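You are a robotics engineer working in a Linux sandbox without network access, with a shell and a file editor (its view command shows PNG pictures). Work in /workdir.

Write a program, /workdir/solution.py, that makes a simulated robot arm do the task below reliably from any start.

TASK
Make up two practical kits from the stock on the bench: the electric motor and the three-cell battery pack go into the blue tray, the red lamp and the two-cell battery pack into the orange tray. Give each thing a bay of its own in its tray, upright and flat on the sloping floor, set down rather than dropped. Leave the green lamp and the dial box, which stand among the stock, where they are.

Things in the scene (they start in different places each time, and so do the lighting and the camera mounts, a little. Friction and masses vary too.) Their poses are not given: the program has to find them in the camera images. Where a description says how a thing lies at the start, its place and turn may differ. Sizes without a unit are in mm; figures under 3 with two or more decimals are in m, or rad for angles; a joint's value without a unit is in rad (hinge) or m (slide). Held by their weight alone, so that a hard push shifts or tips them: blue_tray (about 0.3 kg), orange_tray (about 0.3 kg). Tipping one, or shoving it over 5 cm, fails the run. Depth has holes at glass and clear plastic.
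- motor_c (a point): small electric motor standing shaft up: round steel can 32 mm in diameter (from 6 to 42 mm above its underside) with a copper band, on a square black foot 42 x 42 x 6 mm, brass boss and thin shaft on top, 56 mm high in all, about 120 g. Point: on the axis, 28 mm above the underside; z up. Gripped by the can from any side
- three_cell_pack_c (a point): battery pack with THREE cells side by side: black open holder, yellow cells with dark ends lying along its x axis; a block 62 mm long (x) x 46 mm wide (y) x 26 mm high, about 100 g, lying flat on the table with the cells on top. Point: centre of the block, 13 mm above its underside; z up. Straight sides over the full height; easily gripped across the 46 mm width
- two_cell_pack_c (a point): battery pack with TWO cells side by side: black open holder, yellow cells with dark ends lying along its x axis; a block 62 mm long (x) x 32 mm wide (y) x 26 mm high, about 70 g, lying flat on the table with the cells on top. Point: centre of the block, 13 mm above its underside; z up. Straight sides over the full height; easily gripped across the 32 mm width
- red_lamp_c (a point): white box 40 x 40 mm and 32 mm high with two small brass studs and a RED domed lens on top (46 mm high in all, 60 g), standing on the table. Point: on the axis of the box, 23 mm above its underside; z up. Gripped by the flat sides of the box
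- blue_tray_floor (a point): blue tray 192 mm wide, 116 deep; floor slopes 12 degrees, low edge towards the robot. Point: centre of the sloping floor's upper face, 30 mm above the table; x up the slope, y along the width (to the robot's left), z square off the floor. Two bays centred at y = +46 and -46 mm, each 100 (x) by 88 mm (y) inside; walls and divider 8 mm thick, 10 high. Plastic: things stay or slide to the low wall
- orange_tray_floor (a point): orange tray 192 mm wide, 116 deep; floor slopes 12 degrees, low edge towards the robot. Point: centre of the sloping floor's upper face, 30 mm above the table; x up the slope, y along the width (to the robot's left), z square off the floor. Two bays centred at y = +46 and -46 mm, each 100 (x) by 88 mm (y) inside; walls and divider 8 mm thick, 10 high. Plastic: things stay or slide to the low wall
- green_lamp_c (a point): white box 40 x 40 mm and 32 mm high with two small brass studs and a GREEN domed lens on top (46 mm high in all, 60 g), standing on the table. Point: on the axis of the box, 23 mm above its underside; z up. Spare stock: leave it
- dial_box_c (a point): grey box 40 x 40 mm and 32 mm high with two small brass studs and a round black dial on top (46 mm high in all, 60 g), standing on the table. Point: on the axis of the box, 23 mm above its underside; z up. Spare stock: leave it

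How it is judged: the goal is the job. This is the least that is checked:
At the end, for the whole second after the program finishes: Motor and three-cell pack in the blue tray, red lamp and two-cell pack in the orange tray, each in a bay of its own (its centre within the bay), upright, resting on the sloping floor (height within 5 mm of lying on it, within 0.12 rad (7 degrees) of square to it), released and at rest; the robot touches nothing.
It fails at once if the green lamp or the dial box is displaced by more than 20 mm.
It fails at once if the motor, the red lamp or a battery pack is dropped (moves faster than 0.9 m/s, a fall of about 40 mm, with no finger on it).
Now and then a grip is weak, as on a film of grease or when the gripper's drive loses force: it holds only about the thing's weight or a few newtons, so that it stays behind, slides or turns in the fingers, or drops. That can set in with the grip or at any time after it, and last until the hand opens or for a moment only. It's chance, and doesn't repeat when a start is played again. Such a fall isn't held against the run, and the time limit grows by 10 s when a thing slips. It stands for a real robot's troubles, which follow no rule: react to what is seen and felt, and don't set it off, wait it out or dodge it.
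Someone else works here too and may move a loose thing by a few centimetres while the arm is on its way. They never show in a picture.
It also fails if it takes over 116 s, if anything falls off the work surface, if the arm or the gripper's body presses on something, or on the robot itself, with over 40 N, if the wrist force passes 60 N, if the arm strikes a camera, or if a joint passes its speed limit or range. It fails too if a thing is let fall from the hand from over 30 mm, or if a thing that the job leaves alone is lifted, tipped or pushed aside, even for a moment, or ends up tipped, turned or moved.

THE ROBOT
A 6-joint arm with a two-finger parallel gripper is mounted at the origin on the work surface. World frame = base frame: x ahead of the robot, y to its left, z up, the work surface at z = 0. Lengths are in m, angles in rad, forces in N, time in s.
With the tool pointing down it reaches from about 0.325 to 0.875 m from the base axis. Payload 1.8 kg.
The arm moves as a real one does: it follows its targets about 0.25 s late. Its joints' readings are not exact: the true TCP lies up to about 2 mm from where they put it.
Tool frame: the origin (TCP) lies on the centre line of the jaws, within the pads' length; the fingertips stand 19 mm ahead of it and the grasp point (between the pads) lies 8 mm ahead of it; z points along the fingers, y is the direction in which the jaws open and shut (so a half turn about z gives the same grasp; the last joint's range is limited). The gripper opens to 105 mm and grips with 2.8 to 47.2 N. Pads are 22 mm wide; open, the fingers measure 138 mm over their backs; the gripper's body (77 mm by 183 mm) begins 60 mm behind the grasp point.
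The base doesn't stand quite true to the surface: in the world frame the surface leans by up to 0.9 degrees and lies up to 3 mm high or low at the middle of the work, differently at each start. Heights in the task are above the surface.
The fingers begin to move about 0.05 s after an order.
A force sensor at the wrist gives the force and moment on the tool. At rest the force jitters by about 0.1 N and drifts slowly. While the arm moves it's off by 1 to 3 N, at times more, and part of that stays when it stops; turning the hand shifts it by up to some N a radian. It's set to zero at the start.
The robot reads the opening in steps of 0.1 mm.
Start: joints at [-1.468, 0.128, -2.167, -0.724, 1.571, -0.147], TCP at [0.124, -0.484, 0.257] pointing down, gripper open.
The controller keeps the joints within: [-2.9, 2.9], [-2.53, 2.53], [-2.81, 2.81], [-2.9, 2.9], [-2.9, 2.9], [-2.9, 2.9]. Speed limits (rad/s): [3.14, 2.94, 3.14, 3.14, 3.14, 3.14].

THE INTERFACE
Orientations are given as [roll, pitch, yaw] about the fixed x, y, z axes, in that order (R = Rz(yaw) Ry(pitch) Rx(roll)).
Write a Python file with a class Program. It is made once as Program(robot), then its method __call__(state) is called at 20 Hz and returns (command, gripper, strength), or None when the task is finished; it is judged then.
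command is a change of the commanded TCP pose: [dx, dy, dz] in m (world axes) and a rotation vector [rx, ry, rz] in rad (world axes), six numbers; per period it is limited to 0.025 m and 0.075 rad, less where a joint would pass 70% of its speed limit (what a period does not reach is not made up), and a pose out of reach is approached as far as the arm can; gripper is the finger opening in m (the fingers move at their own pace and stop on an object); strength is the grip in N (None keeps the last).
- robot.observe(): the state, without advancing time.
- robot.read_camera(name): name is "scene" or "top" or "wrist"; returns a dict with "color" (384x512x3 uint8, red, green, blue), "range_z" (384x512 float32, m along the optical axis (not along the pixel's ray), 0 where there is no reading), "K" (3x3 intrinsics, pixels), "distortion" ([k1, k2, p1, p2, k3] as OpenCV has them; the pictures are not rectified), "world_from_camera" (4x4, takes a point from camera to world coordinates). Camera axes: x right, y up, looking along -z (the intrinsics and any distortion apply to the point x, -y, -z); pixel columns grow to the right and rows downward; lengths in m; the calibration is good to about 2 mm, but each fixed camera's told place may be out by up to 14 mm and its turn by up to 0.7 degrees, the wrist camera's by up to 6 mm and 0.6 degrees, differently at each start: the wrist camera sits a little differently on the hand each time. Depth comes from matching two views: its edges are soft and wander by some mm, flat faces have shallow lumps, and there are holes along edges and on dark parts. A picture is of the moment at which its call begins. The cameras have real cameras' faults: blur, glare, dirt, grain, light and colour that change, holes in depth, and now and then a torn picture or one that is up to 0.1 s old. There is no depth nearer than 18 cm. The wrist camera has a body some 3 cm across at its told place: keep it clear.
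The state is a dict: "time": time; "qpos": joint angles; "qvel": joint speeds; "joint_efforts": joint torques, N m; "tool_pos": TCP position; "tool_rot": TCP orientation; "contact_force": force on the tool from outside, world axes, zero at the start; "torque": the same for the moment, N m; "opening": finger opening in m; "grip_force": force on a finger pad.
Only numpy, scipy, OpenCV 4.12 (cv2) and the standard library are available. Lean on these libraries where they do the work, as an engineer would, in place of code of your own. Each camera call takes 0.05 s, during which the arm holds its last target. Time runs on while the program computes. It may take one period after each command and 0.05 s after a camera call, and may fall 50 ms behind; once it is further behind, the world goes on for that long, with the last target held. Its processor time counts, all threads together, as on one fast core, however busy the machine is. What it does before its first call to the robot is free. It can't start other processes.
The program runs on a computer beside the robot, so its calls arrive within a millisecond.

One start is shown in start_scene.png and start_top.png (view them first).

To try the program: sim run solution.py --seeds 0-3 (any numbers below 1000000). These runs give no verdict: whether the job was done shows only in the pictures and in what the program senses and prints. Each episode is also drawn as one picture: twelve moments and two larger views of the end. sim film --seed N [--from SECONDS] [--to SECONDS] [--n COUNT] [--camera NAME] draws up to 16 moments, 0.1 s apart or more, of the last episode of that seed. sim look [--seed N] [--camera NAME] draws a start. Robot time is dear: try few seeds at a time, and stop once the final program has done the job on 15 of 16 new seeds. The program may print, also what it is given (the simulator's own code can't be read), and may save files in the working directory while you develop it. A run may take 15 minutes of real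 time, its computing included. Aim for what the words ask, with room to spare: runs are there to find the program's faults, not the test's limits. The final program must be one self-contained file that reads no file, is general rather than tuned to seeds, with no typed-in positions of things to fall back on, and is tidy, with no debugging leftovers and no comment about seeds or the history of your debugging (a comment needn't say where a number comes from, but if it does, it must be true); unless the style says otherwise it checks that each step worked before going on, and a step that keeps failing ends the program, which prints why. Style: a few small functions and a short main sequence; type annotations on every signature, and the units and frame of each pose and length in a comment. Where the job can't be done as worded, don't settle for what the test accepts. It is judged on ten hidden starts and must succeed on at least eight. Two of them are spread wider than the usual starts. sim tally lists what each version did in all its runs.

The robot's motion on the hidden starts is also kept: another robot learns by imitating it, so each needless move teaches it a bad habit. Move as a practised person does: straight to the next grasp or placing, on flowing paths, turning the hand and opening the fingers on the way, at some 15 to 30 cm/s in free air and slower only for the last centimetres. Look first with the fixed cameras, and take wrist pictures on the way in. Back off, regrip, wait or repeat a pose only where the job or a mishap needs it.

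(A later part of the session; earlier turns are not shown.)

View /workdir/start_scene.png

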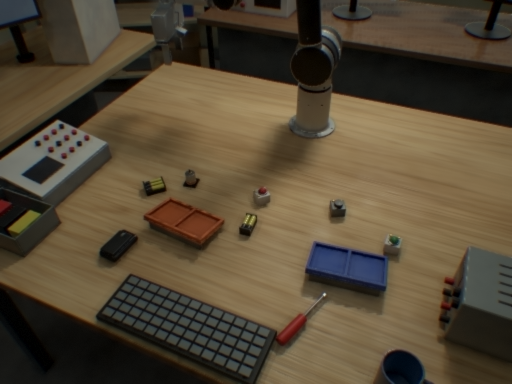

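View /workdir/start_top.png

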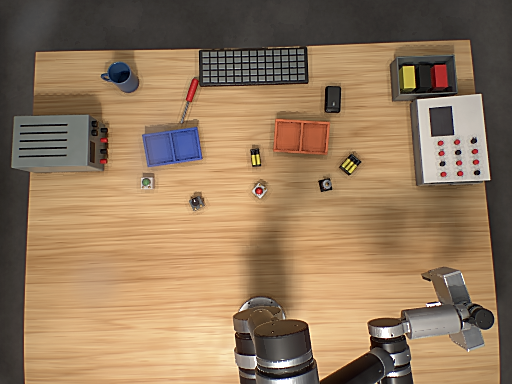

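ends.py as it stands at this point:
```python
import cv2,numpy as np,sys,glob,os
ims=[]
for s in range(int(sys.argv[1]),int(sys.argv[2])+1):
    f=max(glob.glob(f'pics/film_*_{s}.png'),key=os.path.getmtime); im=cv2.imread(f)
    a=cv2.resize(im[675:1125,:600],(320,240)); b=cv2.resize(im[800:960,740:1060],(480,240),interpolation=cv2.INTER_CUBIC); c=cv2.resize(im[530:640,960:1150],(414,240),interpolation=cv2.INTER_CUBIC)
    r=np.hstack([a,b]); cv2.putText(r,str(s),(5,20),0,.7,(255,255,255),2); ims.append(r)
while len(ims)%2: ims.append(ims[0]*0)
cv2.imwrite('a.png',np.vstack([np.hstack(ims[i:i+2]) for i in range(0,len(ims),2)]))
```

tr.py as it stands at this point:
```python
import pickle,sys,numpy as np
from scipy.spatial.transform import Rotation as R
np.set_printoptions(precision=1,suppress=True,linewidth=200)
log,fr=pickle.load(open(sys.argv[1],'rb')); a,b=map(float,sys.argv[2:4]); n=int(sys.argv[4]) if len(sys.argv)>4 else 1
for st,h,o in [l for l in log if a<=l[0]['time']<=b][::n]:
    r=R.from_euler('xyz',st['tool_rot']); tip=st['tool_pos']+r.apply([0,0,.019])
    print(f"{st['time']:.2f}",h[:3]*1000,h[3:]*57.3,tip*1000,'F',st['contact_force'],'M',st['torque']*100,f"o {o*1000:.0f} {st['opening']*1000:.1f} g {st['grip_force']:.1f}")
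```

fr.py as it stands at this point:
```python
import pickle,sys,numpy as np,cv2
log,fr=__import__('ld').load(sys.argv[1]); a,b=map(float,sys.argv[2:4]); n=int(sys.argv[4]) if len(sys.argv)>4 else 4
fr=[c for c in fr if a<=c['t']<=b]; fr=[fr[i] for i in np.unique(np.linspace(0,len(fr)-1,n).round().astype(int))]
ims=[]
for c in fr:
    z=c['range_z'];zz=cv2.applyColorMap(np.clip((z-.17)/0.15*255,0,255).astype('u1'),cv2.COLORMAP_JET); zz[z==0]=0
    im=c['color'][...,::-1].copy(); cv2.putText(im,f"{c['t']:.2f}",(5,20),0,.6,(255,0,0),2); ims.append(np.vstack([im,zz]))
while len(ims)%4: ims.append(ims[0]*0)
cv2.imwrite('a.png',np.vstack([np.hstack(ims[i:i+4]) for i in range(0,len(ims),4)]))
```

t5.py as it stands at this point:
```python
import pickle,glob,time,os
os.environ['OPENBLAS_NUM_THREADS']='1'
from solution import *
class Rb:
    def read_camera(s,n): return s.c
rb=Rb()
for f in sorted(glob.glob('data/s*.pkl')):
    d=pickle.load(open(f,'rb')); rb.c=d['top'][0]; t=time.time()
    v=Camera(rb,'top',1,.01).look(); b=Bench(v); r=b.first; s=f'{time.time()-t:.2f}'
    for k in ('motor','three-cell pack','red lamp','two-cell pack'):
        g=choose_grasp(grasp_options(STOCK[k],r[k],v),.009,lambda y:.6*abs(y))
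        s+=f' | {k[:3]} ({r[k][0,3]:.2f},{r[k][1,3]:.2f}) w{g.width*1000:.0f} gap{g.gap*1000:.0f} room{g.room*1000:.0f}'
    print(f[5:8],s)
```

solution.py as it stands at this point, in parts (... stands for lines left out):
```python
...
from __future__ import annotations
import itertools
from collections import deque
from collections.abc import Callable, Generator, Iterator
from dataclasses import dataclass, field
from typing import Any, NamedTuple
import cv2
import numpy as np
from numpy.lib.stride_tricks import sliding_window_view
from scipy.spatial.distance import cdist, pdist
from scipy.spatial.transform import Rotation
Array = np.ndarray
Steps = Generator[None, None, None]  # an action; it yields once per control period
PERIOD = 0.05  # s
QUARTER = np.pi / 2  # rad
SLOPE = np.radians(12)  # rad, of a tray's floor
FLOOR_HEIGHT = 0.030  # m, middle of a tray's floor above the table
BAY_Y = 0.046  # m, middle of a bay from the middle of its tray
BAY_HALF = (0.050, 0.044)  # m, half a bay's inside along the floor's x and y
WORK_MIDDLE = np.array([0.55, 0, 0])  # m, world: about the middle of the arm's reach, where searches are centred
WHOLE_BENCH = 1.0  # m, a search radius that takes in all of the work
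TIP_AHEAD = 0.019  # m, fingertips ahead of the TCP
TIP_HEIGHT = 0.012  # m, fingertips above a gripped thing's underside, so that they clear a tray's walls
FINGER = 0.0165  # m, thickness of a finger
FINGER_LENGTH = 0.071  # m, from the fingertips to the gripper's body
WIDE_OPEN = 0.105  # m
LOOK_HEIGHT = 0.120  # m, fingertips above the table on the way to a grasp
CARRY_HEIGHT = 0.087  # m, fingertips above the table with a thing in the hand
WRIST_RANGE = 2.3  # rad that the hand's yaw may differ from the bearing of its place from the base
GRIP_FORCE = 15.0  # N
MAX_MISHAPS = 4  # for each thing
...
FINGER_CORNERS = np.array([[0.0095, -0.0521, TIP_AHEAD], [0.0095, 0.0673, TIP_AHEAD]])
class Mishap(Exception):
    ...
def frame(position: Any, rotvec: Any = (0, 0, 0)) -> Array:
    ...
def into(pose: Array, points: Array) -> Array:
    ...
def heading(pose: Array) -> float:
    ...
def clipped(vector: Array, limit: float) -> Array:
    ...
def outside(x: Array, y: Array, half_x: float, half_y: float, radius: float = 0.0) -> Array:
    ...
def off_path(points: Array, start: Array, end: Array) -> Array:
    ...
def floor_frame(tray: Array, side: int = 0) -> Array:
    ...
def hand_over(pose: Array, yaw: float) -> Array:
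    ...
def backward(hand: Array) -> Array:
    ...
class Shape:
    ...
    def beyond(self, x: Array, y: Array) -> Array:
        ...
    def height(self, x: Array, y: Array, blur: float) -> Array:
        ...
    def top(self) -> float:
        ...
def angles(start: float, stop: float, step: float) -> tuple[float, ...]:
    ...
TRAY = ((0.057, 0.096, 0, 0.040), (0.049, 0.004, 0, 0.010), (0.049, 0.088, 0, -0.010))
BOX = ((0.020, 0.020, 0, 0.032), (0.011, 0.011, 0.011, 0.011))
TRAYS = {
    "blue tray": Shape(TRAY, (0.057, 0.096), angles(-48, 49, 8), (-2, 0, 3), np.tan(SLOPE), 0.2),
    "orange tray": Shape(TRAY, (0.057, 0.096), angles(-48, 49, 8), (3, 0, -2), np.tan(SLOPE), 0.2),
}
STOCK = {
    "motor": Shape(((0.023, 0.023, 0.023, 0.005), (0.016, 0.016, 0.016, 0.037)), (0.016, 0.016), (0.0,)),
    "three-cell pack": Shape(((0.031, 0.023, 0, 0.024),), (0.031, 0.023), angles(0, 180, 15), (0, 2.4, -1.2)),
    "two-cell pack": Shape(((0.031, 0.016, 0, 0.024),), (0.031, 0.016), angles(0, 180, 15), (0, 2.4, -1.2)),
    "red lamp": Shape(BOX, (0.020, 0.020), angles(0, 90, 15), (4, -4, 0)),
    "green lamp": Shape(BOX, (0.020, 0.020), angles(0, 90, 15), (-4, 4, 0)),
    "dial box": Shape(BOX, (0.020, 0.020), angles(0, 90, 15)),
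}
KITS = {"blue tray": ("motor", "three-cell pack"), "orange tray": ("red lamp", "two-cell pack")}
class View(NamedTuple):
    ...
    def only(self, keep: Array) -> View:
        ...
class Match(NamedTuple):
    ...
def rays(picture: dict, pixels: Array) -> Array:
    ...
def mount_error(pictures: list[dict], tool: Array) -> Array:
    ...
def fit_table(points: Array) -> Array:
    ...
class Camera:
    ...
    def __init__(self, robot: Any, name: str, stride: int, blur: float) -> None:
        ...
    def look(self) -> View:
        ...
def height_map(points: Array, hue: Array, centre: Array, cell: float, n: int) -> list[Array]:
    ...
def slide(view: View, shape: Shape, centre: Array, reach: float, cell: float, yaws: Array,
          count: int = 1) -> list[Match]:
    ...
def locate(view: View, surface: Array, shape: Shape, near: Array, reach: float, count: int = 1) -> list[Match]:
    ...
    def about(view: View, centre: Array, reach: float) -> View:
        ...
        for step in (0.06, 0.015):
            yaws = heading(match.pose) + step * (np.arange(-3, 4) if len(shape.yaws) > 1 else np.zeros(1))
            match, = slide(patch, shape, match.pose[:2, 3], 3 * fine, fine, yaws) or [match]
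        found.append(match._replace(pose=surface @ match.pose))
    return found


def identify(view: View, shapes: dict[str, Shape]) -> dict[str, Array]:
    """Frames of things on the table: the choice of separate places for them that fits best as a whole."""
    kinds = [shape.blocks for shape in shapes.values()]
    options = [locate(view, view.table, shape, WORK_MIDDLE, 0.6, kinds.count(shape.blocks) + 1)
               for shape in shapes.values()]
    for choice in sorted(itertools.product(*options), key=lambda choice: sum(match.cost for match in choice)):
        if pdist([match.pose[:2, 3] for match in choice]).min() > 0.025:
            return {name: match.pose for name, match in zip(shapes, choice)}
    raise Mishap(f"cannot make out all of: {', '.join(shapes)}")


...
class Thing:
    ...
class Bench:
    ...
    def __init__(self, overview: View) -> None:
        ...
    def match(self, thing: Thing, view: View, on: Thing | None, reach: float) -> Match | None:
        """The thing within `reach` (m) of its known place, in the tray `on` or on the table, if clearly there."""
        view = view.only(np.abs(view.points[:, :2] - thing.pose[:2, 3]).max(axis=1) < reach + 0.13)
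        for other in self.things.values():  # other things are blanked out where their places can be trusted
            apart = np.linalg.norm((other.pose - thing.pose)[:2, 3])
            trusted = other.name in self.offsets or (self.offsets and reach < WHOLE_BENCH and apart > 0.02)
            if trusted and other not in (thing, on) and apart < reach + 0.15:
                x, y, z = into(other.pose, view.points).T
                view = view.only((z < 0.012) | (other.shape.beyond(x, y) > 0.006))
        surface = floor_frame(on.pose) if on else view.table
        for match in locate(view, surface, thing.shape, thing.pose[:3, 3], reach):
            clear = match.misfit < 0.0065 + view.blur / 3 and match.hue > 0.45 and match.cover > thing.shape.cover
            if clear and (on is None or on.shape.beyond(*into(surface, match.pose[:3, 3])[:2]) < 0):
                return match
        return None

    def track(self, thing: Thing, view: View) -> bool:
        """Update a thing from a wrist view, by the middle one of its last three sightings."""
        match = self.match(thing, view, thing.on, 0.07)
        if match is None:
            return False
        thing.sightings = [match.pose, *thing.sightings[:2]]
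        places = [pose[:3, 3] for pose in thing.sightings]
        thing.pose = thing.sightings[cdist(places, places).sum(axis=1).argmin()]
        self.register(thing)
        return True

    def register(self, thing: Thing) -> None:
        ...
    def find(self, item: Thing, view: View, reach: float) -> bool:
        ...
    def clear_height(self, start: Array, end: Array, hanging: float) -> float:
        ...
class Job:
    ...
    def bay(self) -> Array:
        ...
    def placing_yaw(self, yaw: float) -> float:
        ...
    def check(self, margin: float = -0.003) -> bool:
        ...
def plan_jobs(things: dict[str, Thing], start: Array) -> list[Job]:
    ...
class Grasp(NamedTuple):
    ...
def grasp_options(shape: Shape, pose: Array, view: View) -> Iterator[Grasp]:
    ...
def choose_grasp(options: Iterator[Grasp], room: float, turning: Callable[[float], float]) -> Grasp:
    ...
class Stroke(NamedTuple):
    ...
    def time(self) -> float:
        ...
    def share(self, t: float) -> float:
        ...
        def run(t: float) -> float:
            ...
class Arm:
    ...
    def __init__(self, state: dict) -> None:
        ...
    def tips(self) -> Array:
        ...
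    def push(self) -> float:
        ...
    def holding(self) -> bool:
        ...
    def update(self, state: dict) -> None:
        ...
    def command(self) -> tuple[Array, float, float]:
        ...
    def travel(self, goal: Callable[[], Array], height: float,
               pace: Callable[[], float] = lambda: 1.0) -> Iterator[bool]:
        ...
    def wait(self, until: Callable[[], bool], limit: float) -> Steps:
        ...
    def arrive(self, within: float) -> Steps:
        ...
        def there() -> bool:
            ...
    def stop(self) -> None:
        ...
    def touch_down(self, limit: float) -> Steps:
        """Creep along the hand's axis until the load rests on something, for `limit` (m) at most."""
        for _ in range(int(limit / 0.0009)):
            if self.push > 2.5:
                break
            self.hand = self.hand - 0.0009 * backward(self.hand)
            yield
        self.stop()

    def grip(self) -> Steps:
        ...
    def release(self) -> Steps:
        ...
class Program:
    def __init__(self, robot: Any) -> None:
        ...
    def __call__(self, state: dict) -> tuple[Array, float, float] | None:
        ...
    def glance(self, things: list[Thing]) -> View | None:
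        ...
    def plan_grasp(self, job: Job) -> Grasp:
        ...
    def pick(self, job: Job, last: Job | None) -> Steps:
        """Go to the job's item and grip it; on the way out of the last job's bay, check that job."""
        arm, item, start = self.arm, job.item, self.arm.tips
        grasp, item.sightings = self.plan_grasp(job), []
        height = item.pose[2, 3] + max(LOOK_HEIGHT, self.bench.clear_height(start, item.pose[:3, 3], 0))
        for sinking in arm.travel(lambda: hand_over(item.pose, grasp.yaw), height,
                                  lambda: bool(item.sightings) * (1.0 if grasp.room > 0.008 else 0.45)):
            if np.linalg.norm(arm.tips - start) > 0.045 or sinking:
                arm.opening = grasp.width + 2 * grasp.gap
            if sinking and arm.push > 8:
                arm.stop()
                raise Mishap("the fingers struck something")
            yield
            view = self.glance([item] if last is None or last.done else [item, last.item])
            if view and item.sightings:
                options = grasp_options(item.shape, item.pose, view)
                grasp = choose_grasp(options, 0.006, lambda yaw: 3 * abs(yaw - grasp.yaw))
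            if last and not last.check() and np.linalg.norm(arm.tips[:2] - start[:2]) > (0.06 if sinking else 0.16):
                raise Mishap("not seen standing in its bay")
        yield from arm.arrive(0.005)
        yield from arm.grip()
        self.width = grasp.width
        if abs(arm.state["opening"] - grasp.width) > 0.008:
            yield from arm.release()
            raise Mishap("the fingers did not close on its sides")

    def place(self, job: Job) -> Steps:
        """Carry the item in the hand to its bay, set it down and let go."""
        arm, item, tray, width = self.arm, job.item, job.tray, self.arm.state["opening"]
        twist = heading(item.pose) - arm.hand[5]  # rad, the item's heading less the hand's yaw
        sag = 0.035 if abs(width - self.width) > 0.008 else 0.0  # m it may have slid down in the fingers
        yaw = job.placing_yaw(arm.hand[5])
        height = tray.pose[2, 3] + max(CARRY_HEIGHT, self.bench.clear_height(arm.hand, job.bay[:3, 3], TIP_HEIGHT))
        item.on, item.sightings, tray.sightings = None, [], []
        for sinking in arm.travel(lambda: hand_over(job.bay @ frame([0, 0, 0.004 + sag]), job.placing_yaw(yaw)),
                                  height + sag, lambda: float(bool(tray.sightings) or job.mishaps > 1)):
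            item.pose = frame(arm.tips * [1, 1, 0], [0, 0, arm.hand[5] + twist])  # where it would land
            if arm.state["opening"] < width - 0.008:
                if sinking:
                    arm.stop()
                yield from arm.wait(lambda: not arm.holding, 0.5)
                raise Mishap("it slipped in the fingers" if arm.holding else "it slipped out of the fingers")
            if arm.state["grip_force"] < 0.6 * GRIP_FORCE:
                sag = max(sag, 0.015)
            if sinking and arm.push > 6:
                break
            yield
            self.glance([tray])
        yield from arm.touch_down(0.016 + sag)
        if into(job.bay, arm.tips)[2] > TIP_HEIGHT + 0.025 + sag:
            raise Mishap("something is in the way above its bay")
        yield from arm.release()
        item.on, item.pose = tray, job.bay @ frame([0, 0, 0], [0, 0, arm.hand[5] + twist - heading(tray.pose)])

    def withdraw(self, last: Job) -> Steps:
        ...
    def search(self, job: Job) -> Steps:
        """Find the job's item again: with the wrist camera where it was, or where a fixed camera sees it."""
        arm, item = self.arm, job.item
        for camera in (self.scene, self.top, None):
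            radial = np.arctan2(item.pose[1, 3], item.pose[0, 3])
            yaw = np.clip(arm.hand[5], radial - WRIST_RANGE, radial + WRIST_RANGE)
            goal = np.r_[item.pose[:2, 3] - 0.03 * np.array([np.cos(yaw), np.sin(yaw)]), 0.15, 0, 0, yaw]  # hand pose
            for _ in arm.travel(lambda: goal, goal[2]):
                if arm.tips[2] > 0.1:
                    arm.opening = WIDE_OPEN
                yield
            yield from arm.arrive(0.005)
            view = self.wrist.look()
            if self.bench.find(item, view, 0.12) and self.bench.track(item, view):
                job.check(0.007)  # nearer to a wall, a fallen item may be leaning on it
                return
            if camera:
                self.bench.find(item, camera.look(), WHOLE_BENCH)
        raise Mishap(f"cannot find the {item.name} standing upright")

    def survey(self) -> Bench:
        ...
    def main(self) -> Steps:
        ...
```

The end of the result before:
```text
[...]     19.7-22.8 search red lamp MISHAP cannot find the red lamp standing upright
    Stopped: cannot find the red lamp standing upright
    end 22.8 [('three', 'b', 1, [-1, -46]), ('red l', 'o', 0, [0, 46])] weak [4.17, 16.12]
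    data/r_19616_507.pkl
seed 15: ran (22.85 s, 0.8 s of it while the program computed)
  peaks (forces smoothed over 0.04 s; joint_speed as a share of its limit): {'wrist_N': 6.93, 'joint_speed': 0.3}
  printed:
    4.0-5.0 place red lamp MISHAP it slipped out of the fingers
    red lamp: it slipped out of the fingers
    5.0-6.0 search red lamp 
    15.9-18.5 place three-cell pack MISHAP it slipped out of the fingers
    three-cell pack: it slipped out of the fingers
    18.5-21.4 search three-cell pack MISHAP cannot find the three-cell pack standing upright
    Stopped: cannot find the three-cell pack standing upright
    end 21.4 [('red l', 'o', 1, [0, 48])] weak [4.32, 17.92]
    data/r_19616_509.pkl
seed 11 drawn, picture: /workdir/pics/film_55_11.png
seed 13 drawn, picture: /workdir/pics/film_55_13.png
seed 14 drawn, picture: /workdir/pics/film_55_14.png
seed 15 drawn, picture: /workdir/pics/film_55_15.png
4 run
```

```bash
cd /workdir; python3 ends.py 13 15; cp a.png b.png; python3 - <<'E'
import cv2,numpy as np
ims=[cv2.imread(f'pics/film_55_{s}.png')[675:1125,:600] for s in (11,13,14,15)]
cv2.imwrite('b.png',np.vstack([np.hstack(ims[:2]),np.hstack(ims[2:])]))
E
python3 tr.py data/r_19636_508.pkl 28 30.5 2; python3 tr.py data/r_19616_507.pkl 16 18.5 2; python3 fr.py data/r_19622_506.pkl 12.5 21 8
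```

View /workdir/b.png

View /workdir/a.png

```text
28.06 [ 684.8 -210.6   61.9] [ -2.2 -12.1  -8. ] [ 652.9 -194.9   89.6] F [ 0.2  0.6 -0.2] M [ 3.  12.3  0.9] o 0 31.7 g 15.0
28.21 [ 686.3 -210.9   55.2] [ -2.2 -12.1  -8. ] [ 672.2 -204.4   82.1] F [0.4 0.4 1. ] M [1.8 9.  0.9] o 0 34.6 g 0.0
28.36 [ 685.7 -212.6   57.8] [ -2.2 -12.1  -8. ] [ 681.  -208.    66.8] F [0.6 0.8 0. ] M [ 3.3 12.1 -0.1] o 0 34.7 g 0.0
28.46 [ 685.7 -213.    58.1] [ -2.2 -12.1  -8. ] [ 683.4 -209.3   59.8] F [ 0.6  1.2 -0.5] M [ 3.8 12.9  0.9] o 0 30.5 g 0.0
28.56 [ 686.  -213.1   56.4] [ -2.2 -12.1  -8. ] [ 684.5 -211.    58.3] F [ 0.2  1.  -0.1] M [ 2.7 13.6  0.9] o 0 14.0 g 0.0
28.66 [ 686.4 -213.2   54.6] [ -2.2 -12.1  -8. ] [ 685.5 -212.6   59.7] F [0.4 0.8 0.1] M [ 3.1 13.4  0.6] o 0 1.9 g 0.0
28.76 [ 686.8 -213.2   52.9] [ -2.2 -12.1  -8. ] [ 686.3 -213.5   60.2] F [0.4 0.7 0.5] M [ 2.7 12.8  0.7] o 0 0.5 g 0.0
28.86 [ 687.2 -213.3   51.1] [ -2.2 -12.1  -8. ] [ 686.6 -213.8   58.5] F [0.8 0.5 0.7] M [ 3.8 13.6  0.7] o 0 0.5 g 0.0
28.96 [ 687.5 -213.4   49.4] [ -2.2 -12.1  -8. ] [ 686.6 -213.8   55.8] F [1.  0.7 0.3] M [ 5.1 13.4  0.3] o 0 0.5 g 0.0
29.06 [ 687.9 -213.4   47.6] [ -2.2 -12.1  -8. ] [ 686.8 -213.9   53.6] F [0.5 0.9 0.4] M [ 4.5 13.8  1. ] o 0 0.5 g 0.0
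29.16 [ 688.3 -213.5   45.8] [ -2.2 -12.1  -8. ] [ 687.2 -214.    51.7] F [0.5 1.  0.2] M [ 3.2 13.3  1.2] o 0 0.5 g 0.0
29.26 [ 688.7 -213.6   44.1] [ -2.2 -12.1  -8. ] [ 687.6 -214.2   50. ] F [1.  0.6 0.6] M [ 3.4 13.8  0.6] o 0 0.5 g 0.0
29.36 [ 689.  -213.6   42.3] [ -2.2 -12.1  -8. ] [ 687.9 -214.3   48.3] F [0.7 0.8 0.3] M [ 3.6 13.4  0.3] o 0 0.5 g 0.0
29.46 [ 689.4 -213.7   40.6] [ -2.2 -12.1  -8. ] [ 688.3 -214.5   46.6] F [0.8 0.7 0.5] M [ 3.8 13.2  0.4] o 0 0.5 g 0.0
29.56 [ 689.8 -213.8   38.8] [ -2.2 -12.1  -8. ] [ 688.6 -214.6   44.8] F [0.6 0.6 0.7] M [ 4.1 13.1  0.6] o 0 0.5 g 0.0
29.66 [ 690.2 -213.8   37. ] [ -2.2 -12.1  -8. ] [ 689.  -214.8   43. ] F [0.6 0.8 0.3] M [ 4.1 13.1 -0.3] o 0 0.5 g 0.0
29.76 [ 690.6 -213.9   35.3] [ -2.2 -12.1  -8. ] [ 689.3 -214.9   41.3] F [0.5 0.8 0.4] M [ 3.9 13.2  0.2] o 0 0.5 g 0.0
29.86 [ 690.9 -214.    33.5] [ -2.2 -12.1  -8. ] [ 689.7 -215.1   39.5] F [0.9 0.8 0.8] M [ 3.8 13.9 -0. ] o 0 0.5 g 0.0
29.96 [ 691.3 -214.1   31.8] [ -2.2 -12.1  -8. ] [ 690.  -215.3   37.8] F [0.5 0.9 0.7] M [ 3.8 13.2  0.6] o 0 0.5 g 0.0
30.06 [ 691.7 -214.1   30. ] [ -2.2 -12.1  -8. ] [ 690.4 -215.4   36. ] F [0.5 0.5 0.6] M [ 4.  12.6  0.6] o 0 0.5 g 0.0
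30.16 [ 690.8 -215.5   34.2] [ -2.2 -12.1  -8. ] [ 690.8 -215.5   34.2] F [0.4 0.6 0.4] M [ 3.5 13.8  0.3] o 14 0.5 g 0.0
30.26 [ 690.8 -215.5   34.2] [ -2.2 -12.1  -8. ] [ 691.  -215.7   32.5] F [0.6 0.7 0.3] M [ 3.5 12.4  0.5] o 14 4.6 g 0.0
30.36 [ 690.4 -215.5   35.7] [ -2.2 -12.1  -8. ] [ 691.  -215.7   32. ] F [0.4 0.4 0.9] M [ 3.4 12.1  0.1] o 14 13.2 g 0.0
30.46 [ 688.6 -215.1   44.3] [ -2.2 -12.1  -8. ] [ 691.  -215.7   31.9] F [0.6 0.6 0.4] M [ 4.1 14.1 -0.2] o 14 14.3 g 0.0
16.02 [584.3 -45.   74.4] [ -0.2 -12.5  -1.4] [563.1 -17.5  89. ] F [-0.   0.4  0. ] M [-1.4 10.7 -1.2] o 0 40.0 g 15.0
16.18 [587.2 -45.   63.5] [ -0.2 -12.5  -1.6] [575.  -34.3  85. ] F [ 0.6 -0.5  0. ] M [-1.8 12.  -2.3] o 0 42.8 g 0.0
16.32 [588.4 -44.9  58.8] [ -0.2 -12.5  -1.7] [582.8 -42.3  75.7] F [ 0.6  0.5 -0. ] M [-0.2 11.2 -1.5] o 0 43.0 g 0.0
16.48 [588.3 -44.9  59.1] [ -0.2 -12.5  -1.7] [585.4 -44.3  63.9] F [ 0.4 -0.  -0.4] M [ 2.3 14.4 -0.9] o 0 38.8 g 0.0
16.57 [588.7 -44.9  57.3] [ -0.2 -12.5  -1.7] [586.8 -44.7  60.7] F [ 0.4  0.5 -0.3] M [ 1.9 14.6 -1.1] o 0 22.3 g 0.0
16.68 [589.1 -44.9  55.5] [ -0.2 -12.5  -1.7] [587.9 -45.   60.2] F [ 0.8  0.3 -0.1] M [ 2.4 14.4 -1.2] o 0 4.8 g 0.0
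16.77 [589.5 -44.9  53.8] [ -0.2 -12.5  -1.7] [588.8 -45.2  60.2] F [0.6 0.2 0.5] M [ 2.3 14.1 -1.5] o 0 0.6 g 0.0
16.88 [589.9 -44.9  52. ] [ -0.2 -12.5  -1.7] [589.2 -45.3  58.8] F [ 0.4 -0.2  0.6] M [ 1.8 14.4 -1.7] o 0 0.5 g 0.0
16.98 [590.3 -45.   50.3] [ -0.2 -12.5  -1.7] [589.4 -45.4  56.7] F [0.5 0.3 0.2] M [ 2.1 14.3 -1.9] o 0 0.5 g 0.0
17.07 [590.7 -45.   48.5] [ -0.2 -12.5  -1.7] [589.7 -45.4  54.6] F [0.6 0.2 0.3] M [ 1.5 14.3 -2.3] o 0 0.5 g 0.0
17.18 [591.1 -45.   46.8] [ -0.2 -12.5  -1.7] [590.  -45.5  52.7] F [0.6 0.2 0.3] M [ 1.9 14.6 -1.5] o 0 0.5 g 0.0
17.27 [591.5 -45.   45. ] [ -0.2 -12.5  -1.7] [590.4 -45.6  51. ] F [0.3 0.5 0.2] M [ 1.6 14.3 -1.1] o 0 0.5 g 0.0
17.38 [591.8 -45.   43.2] [ -0.2 -12.5  -1.7] [590.8 -45.7  49.2] F [0.4 0.4 0.1] M [ 2.1 14.7 -1.3] o 0 0.5 g 0.0
17.48 [592.2 -45.   41.5] [ -0.2 -12.5  -1.7] [591.2 -45.8  47.5] F [0.7 0.2 0.2] M [ 2.7 14.8 -1.1] o 0 0.5 g 0.0
17.57 [592.6 -45.   39.7] [ -0.2 -12.5  -1.7] [591.6 -45.9  45.8] F [ 0.4 -0.2  0. ] M [ 2.  14.3 -1.1] o 0 0.5 g 0.0
17.68 [593. -45.  38.] [ -0.2 -12.5  -1.7] [592.  -45.9  44. ] F [0.7 0.1 0.1] M [ 1.9 14.4 -0.7] o 0 0.5 g 0.0
17.77 [593.4 -45.   36.2] [ -0.2 -12.5  -1.7] [592.3 -46.   42.2] F [0.4 0.6 0. ] M [ 1.4 14.4 -0.6] o 0 0.5 g 0.0
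17.88 [593.8 -45.   34.5] [ -0.2 -12.5  -1.7] [592.7 -46.1  40.5] F [0.1 0.  0.2] M [ 1.4 14.3 -1.1] o 0 0.5 g 0.0
17.98 [594.2 -45.   32.7] [ -0.2 -12.5  -1.7] [593.1 -46.2  38.7] F [0.7 0.2 0.2] M [ 0.9 14.3 -1. ] o 0 0.5 g 0.0
18.07 [594.6 -45.   30.9] [ -0.2 -12.5  -1.7] [593.5 -46.3  37. ] F [ 0.9 -0.1  0.1] M [ 1.9 14.6 -0.9] o 0 0.5 g 0.0
18.18 [595.  -45.   29.2] [ -0.2 -12.5  -1.7] [593.9 -46.4  35.2] F [0.8 0.4 0.1] M [ 2.6 14.7 -0.3] o 0 0.5 g 0.0
18.27 [594.1 -46.6  34.3] [ -0.2 -12.5  -1.7] [594.2 -46.6  33.4] F [ 0.2  0.  -0. ] M [ 2.  14.  -1.2] o 14 0.5 g 0.0
18.38 [594.  -46.6  34.5] [ -0.2 -12.5  -1.7] [594.2 -46.6  31.9] F [ 0.3 -0.  -0.5] M [ 1.6 16.8 -1. ] o 14 10.7 g 0.0
18.48 [593.  -46.6  39. ] [ -0.2 -12.5  -1.7] [594.3 -46.6  32. ] F [0.6 0.1 0.1] M [ 1.4 14.2 -1.5] o 14 14.0 g 0.0
```

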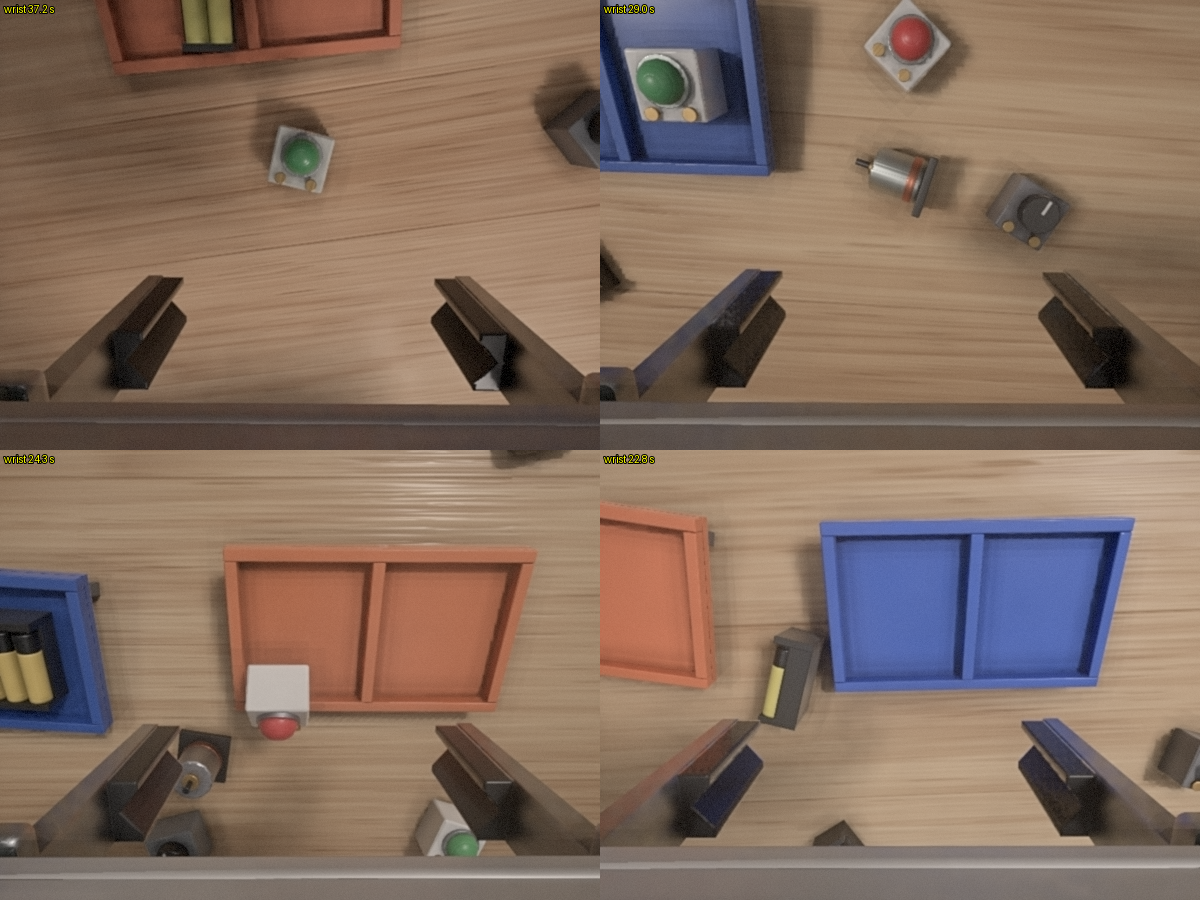

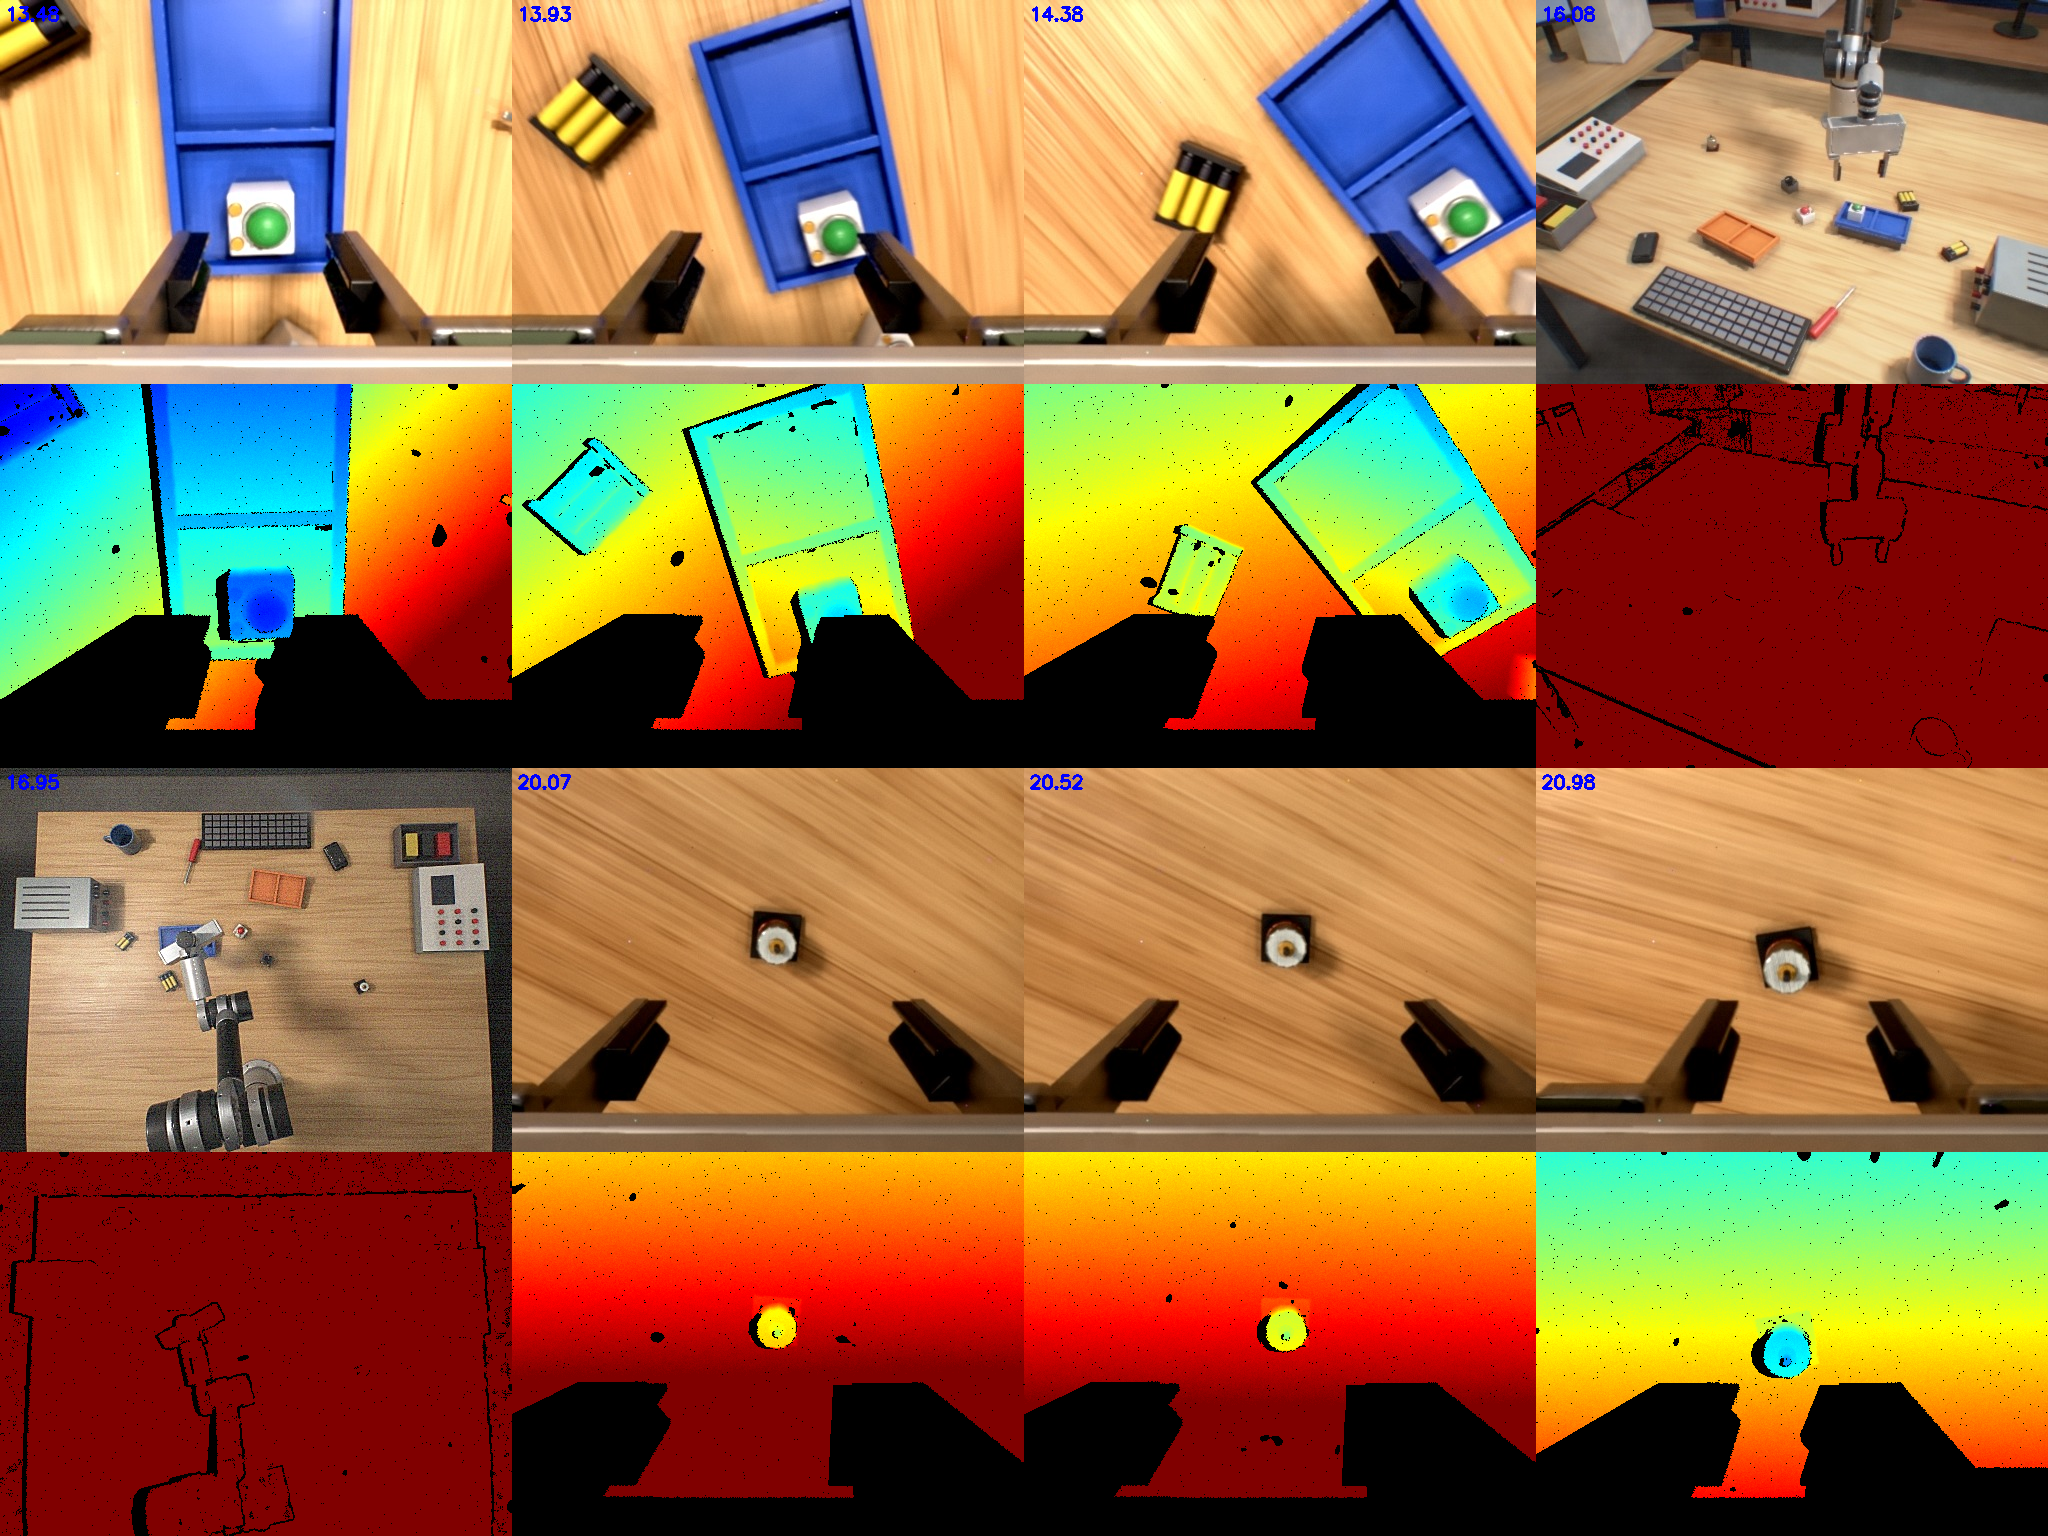

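```bash
cd /workdir; python3 - <<'E'
s=open('solution.py').read()
def rep(a,b):
    global s
    assert s.count(a)==1,(s.count(a),a)
    s=s.replace(a,b)
a=s.index("        for other in self.things.values():  # other things"); b=s.index("    def track(self")
s=s[:a]+'''        for other in (self.things[name] for name in self.offsets):  # blank out what has been seen from close by
            if other not in (thing, on) and np.linalg.norm((other.pose - thing.pose)[:2, 3]) < reach + 0.15:
                x, y, z = into(other.pose, view.points).T
                view = view.only((z < 0.012) | (other.shape.beyond(x, y) > 0.006))
        surface = floor_frame(on.pose) if on else view.table
        for match in locate(view, surface, thing.shape, thing.pose[:3, 3], reach):
            clear = match.misfit < 0.0065 + view.blur / 3 and match.hue > 0.45 and match.cover > thing.shape.cover
            on_surface = on is None or on.shape.beyond(*into(surface, match.pose[:3, 3])[:2]) < 0
            if clear and on_surface and (thing.name in TRAYS or not rivalled(view, surface, thing.shape, match)):
                return match
        return None

'''+s[b:]
rep('''def identify(''','''def rivalled(view: View, surface: Array, shape: Shape, match: Match) -> bool:
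    """Whether stock of another shape fits the place of a match on the frame `surface` better."""
    rivals = {other.blocks: other for other in STOCK.values() if other.blocks != shape.blocks}
    return any(rival.cost < match.cost for other in rivals.values()
               for rival in locate(view, surface, other, match.pose[:3, 3], 0.01))


def identify(''')
rep('''abs(arm.state["opening"] - grasp.width) > 0.008''','''abs(arm.state["opening"] - grasp.width) > 0.004''')
rep('''until the load rests on something, for `limit` (m) at most."""
        for _ in range(int(limit / 0.0009)):
            if self.push > 2.5:''','''until the load rests on something or is lost, for `limit` (m) at most."""
        for _ in range(int(limit / 0.0009)):
            if self.push > 2.5 or not self.holding:''')
rep('''        if into(job.bay, arm.tips)[2]''','''        if not arm.holding:
            raise Mishap("it slipped out of the fingers")
        if into(job.bay, arm.tips)[2]''')
rep("WHOLE_BENCH = 1.0  # m, a search radius that takes in all of the work\n","")
rep("camera.look(), WHOLE_BENCH)","camera.look(), 1.0)")
open('solution.py','w').write(s)
E
cat > t8.py <<'E'
# replay: ask for every kind of stock at every thing's place in logged wrist pictures
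import glob,ld,os,collections,time
os.environ['OPENBLAS_NUM_THREADS']='1'
from solution import *
class Rb:
    def read_camera(s,n): return s.c
rb=Rb(); cnt=collections.Counter(); T=[]
for f in sorted(glob.glob('old/r_19*'))[:10]+['data/r_19622_506.pkl']:
    log,fr=ld.load(f); rb.c=[c for c in fr if c['name']=='top'][0]
    b=Bench(Camera(rb,'top',1,.01).look()); W=Camera(rb,'wrist',2,.004)
    for c in fr[3::2]:
        if c['name']!='wrist': continue
        rb.c=c; v=W.look(); tip=c['st']['tool_pos']
        for place in STOCK:
            if np.linalg.norm(tip[:2]-b.first[place][:2,3])>.16: continue
            for k in ('motor','red lamp','two-cell pack','three-cell pack'):
                t=time.time(); m=b.match(Thing(k,STOCK[k],b.first[place]),v,None,.03); 
                if m: 
                    T.append(time.time()-t); cnt[k,place]+=1
                    if k!=place: print(f,round(c['t'],1),k,'at',place,np.round(m[1:],4),(m.pose-b.first[place])[:2,3].round(3))
print(cnt,np.mean(T))
E
python3 t8.py
```

```text
old/r_19306_7605.pkl 10.1 two-cell pack at three-cell pack [0.0042 0.0033 0.8017 0.8878] [ 0.02  -0.002]
Counter({('three-cell pack', 'three-cell pack'): 58, ('two-cell pack', 'two-cell pack'): 43, ('red lamp', 'red lamp'): 34, ('motor', 'motor'): 29, ('two-cell pack', 'three-cell pack'): 1}) 0.04456936662847345
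```

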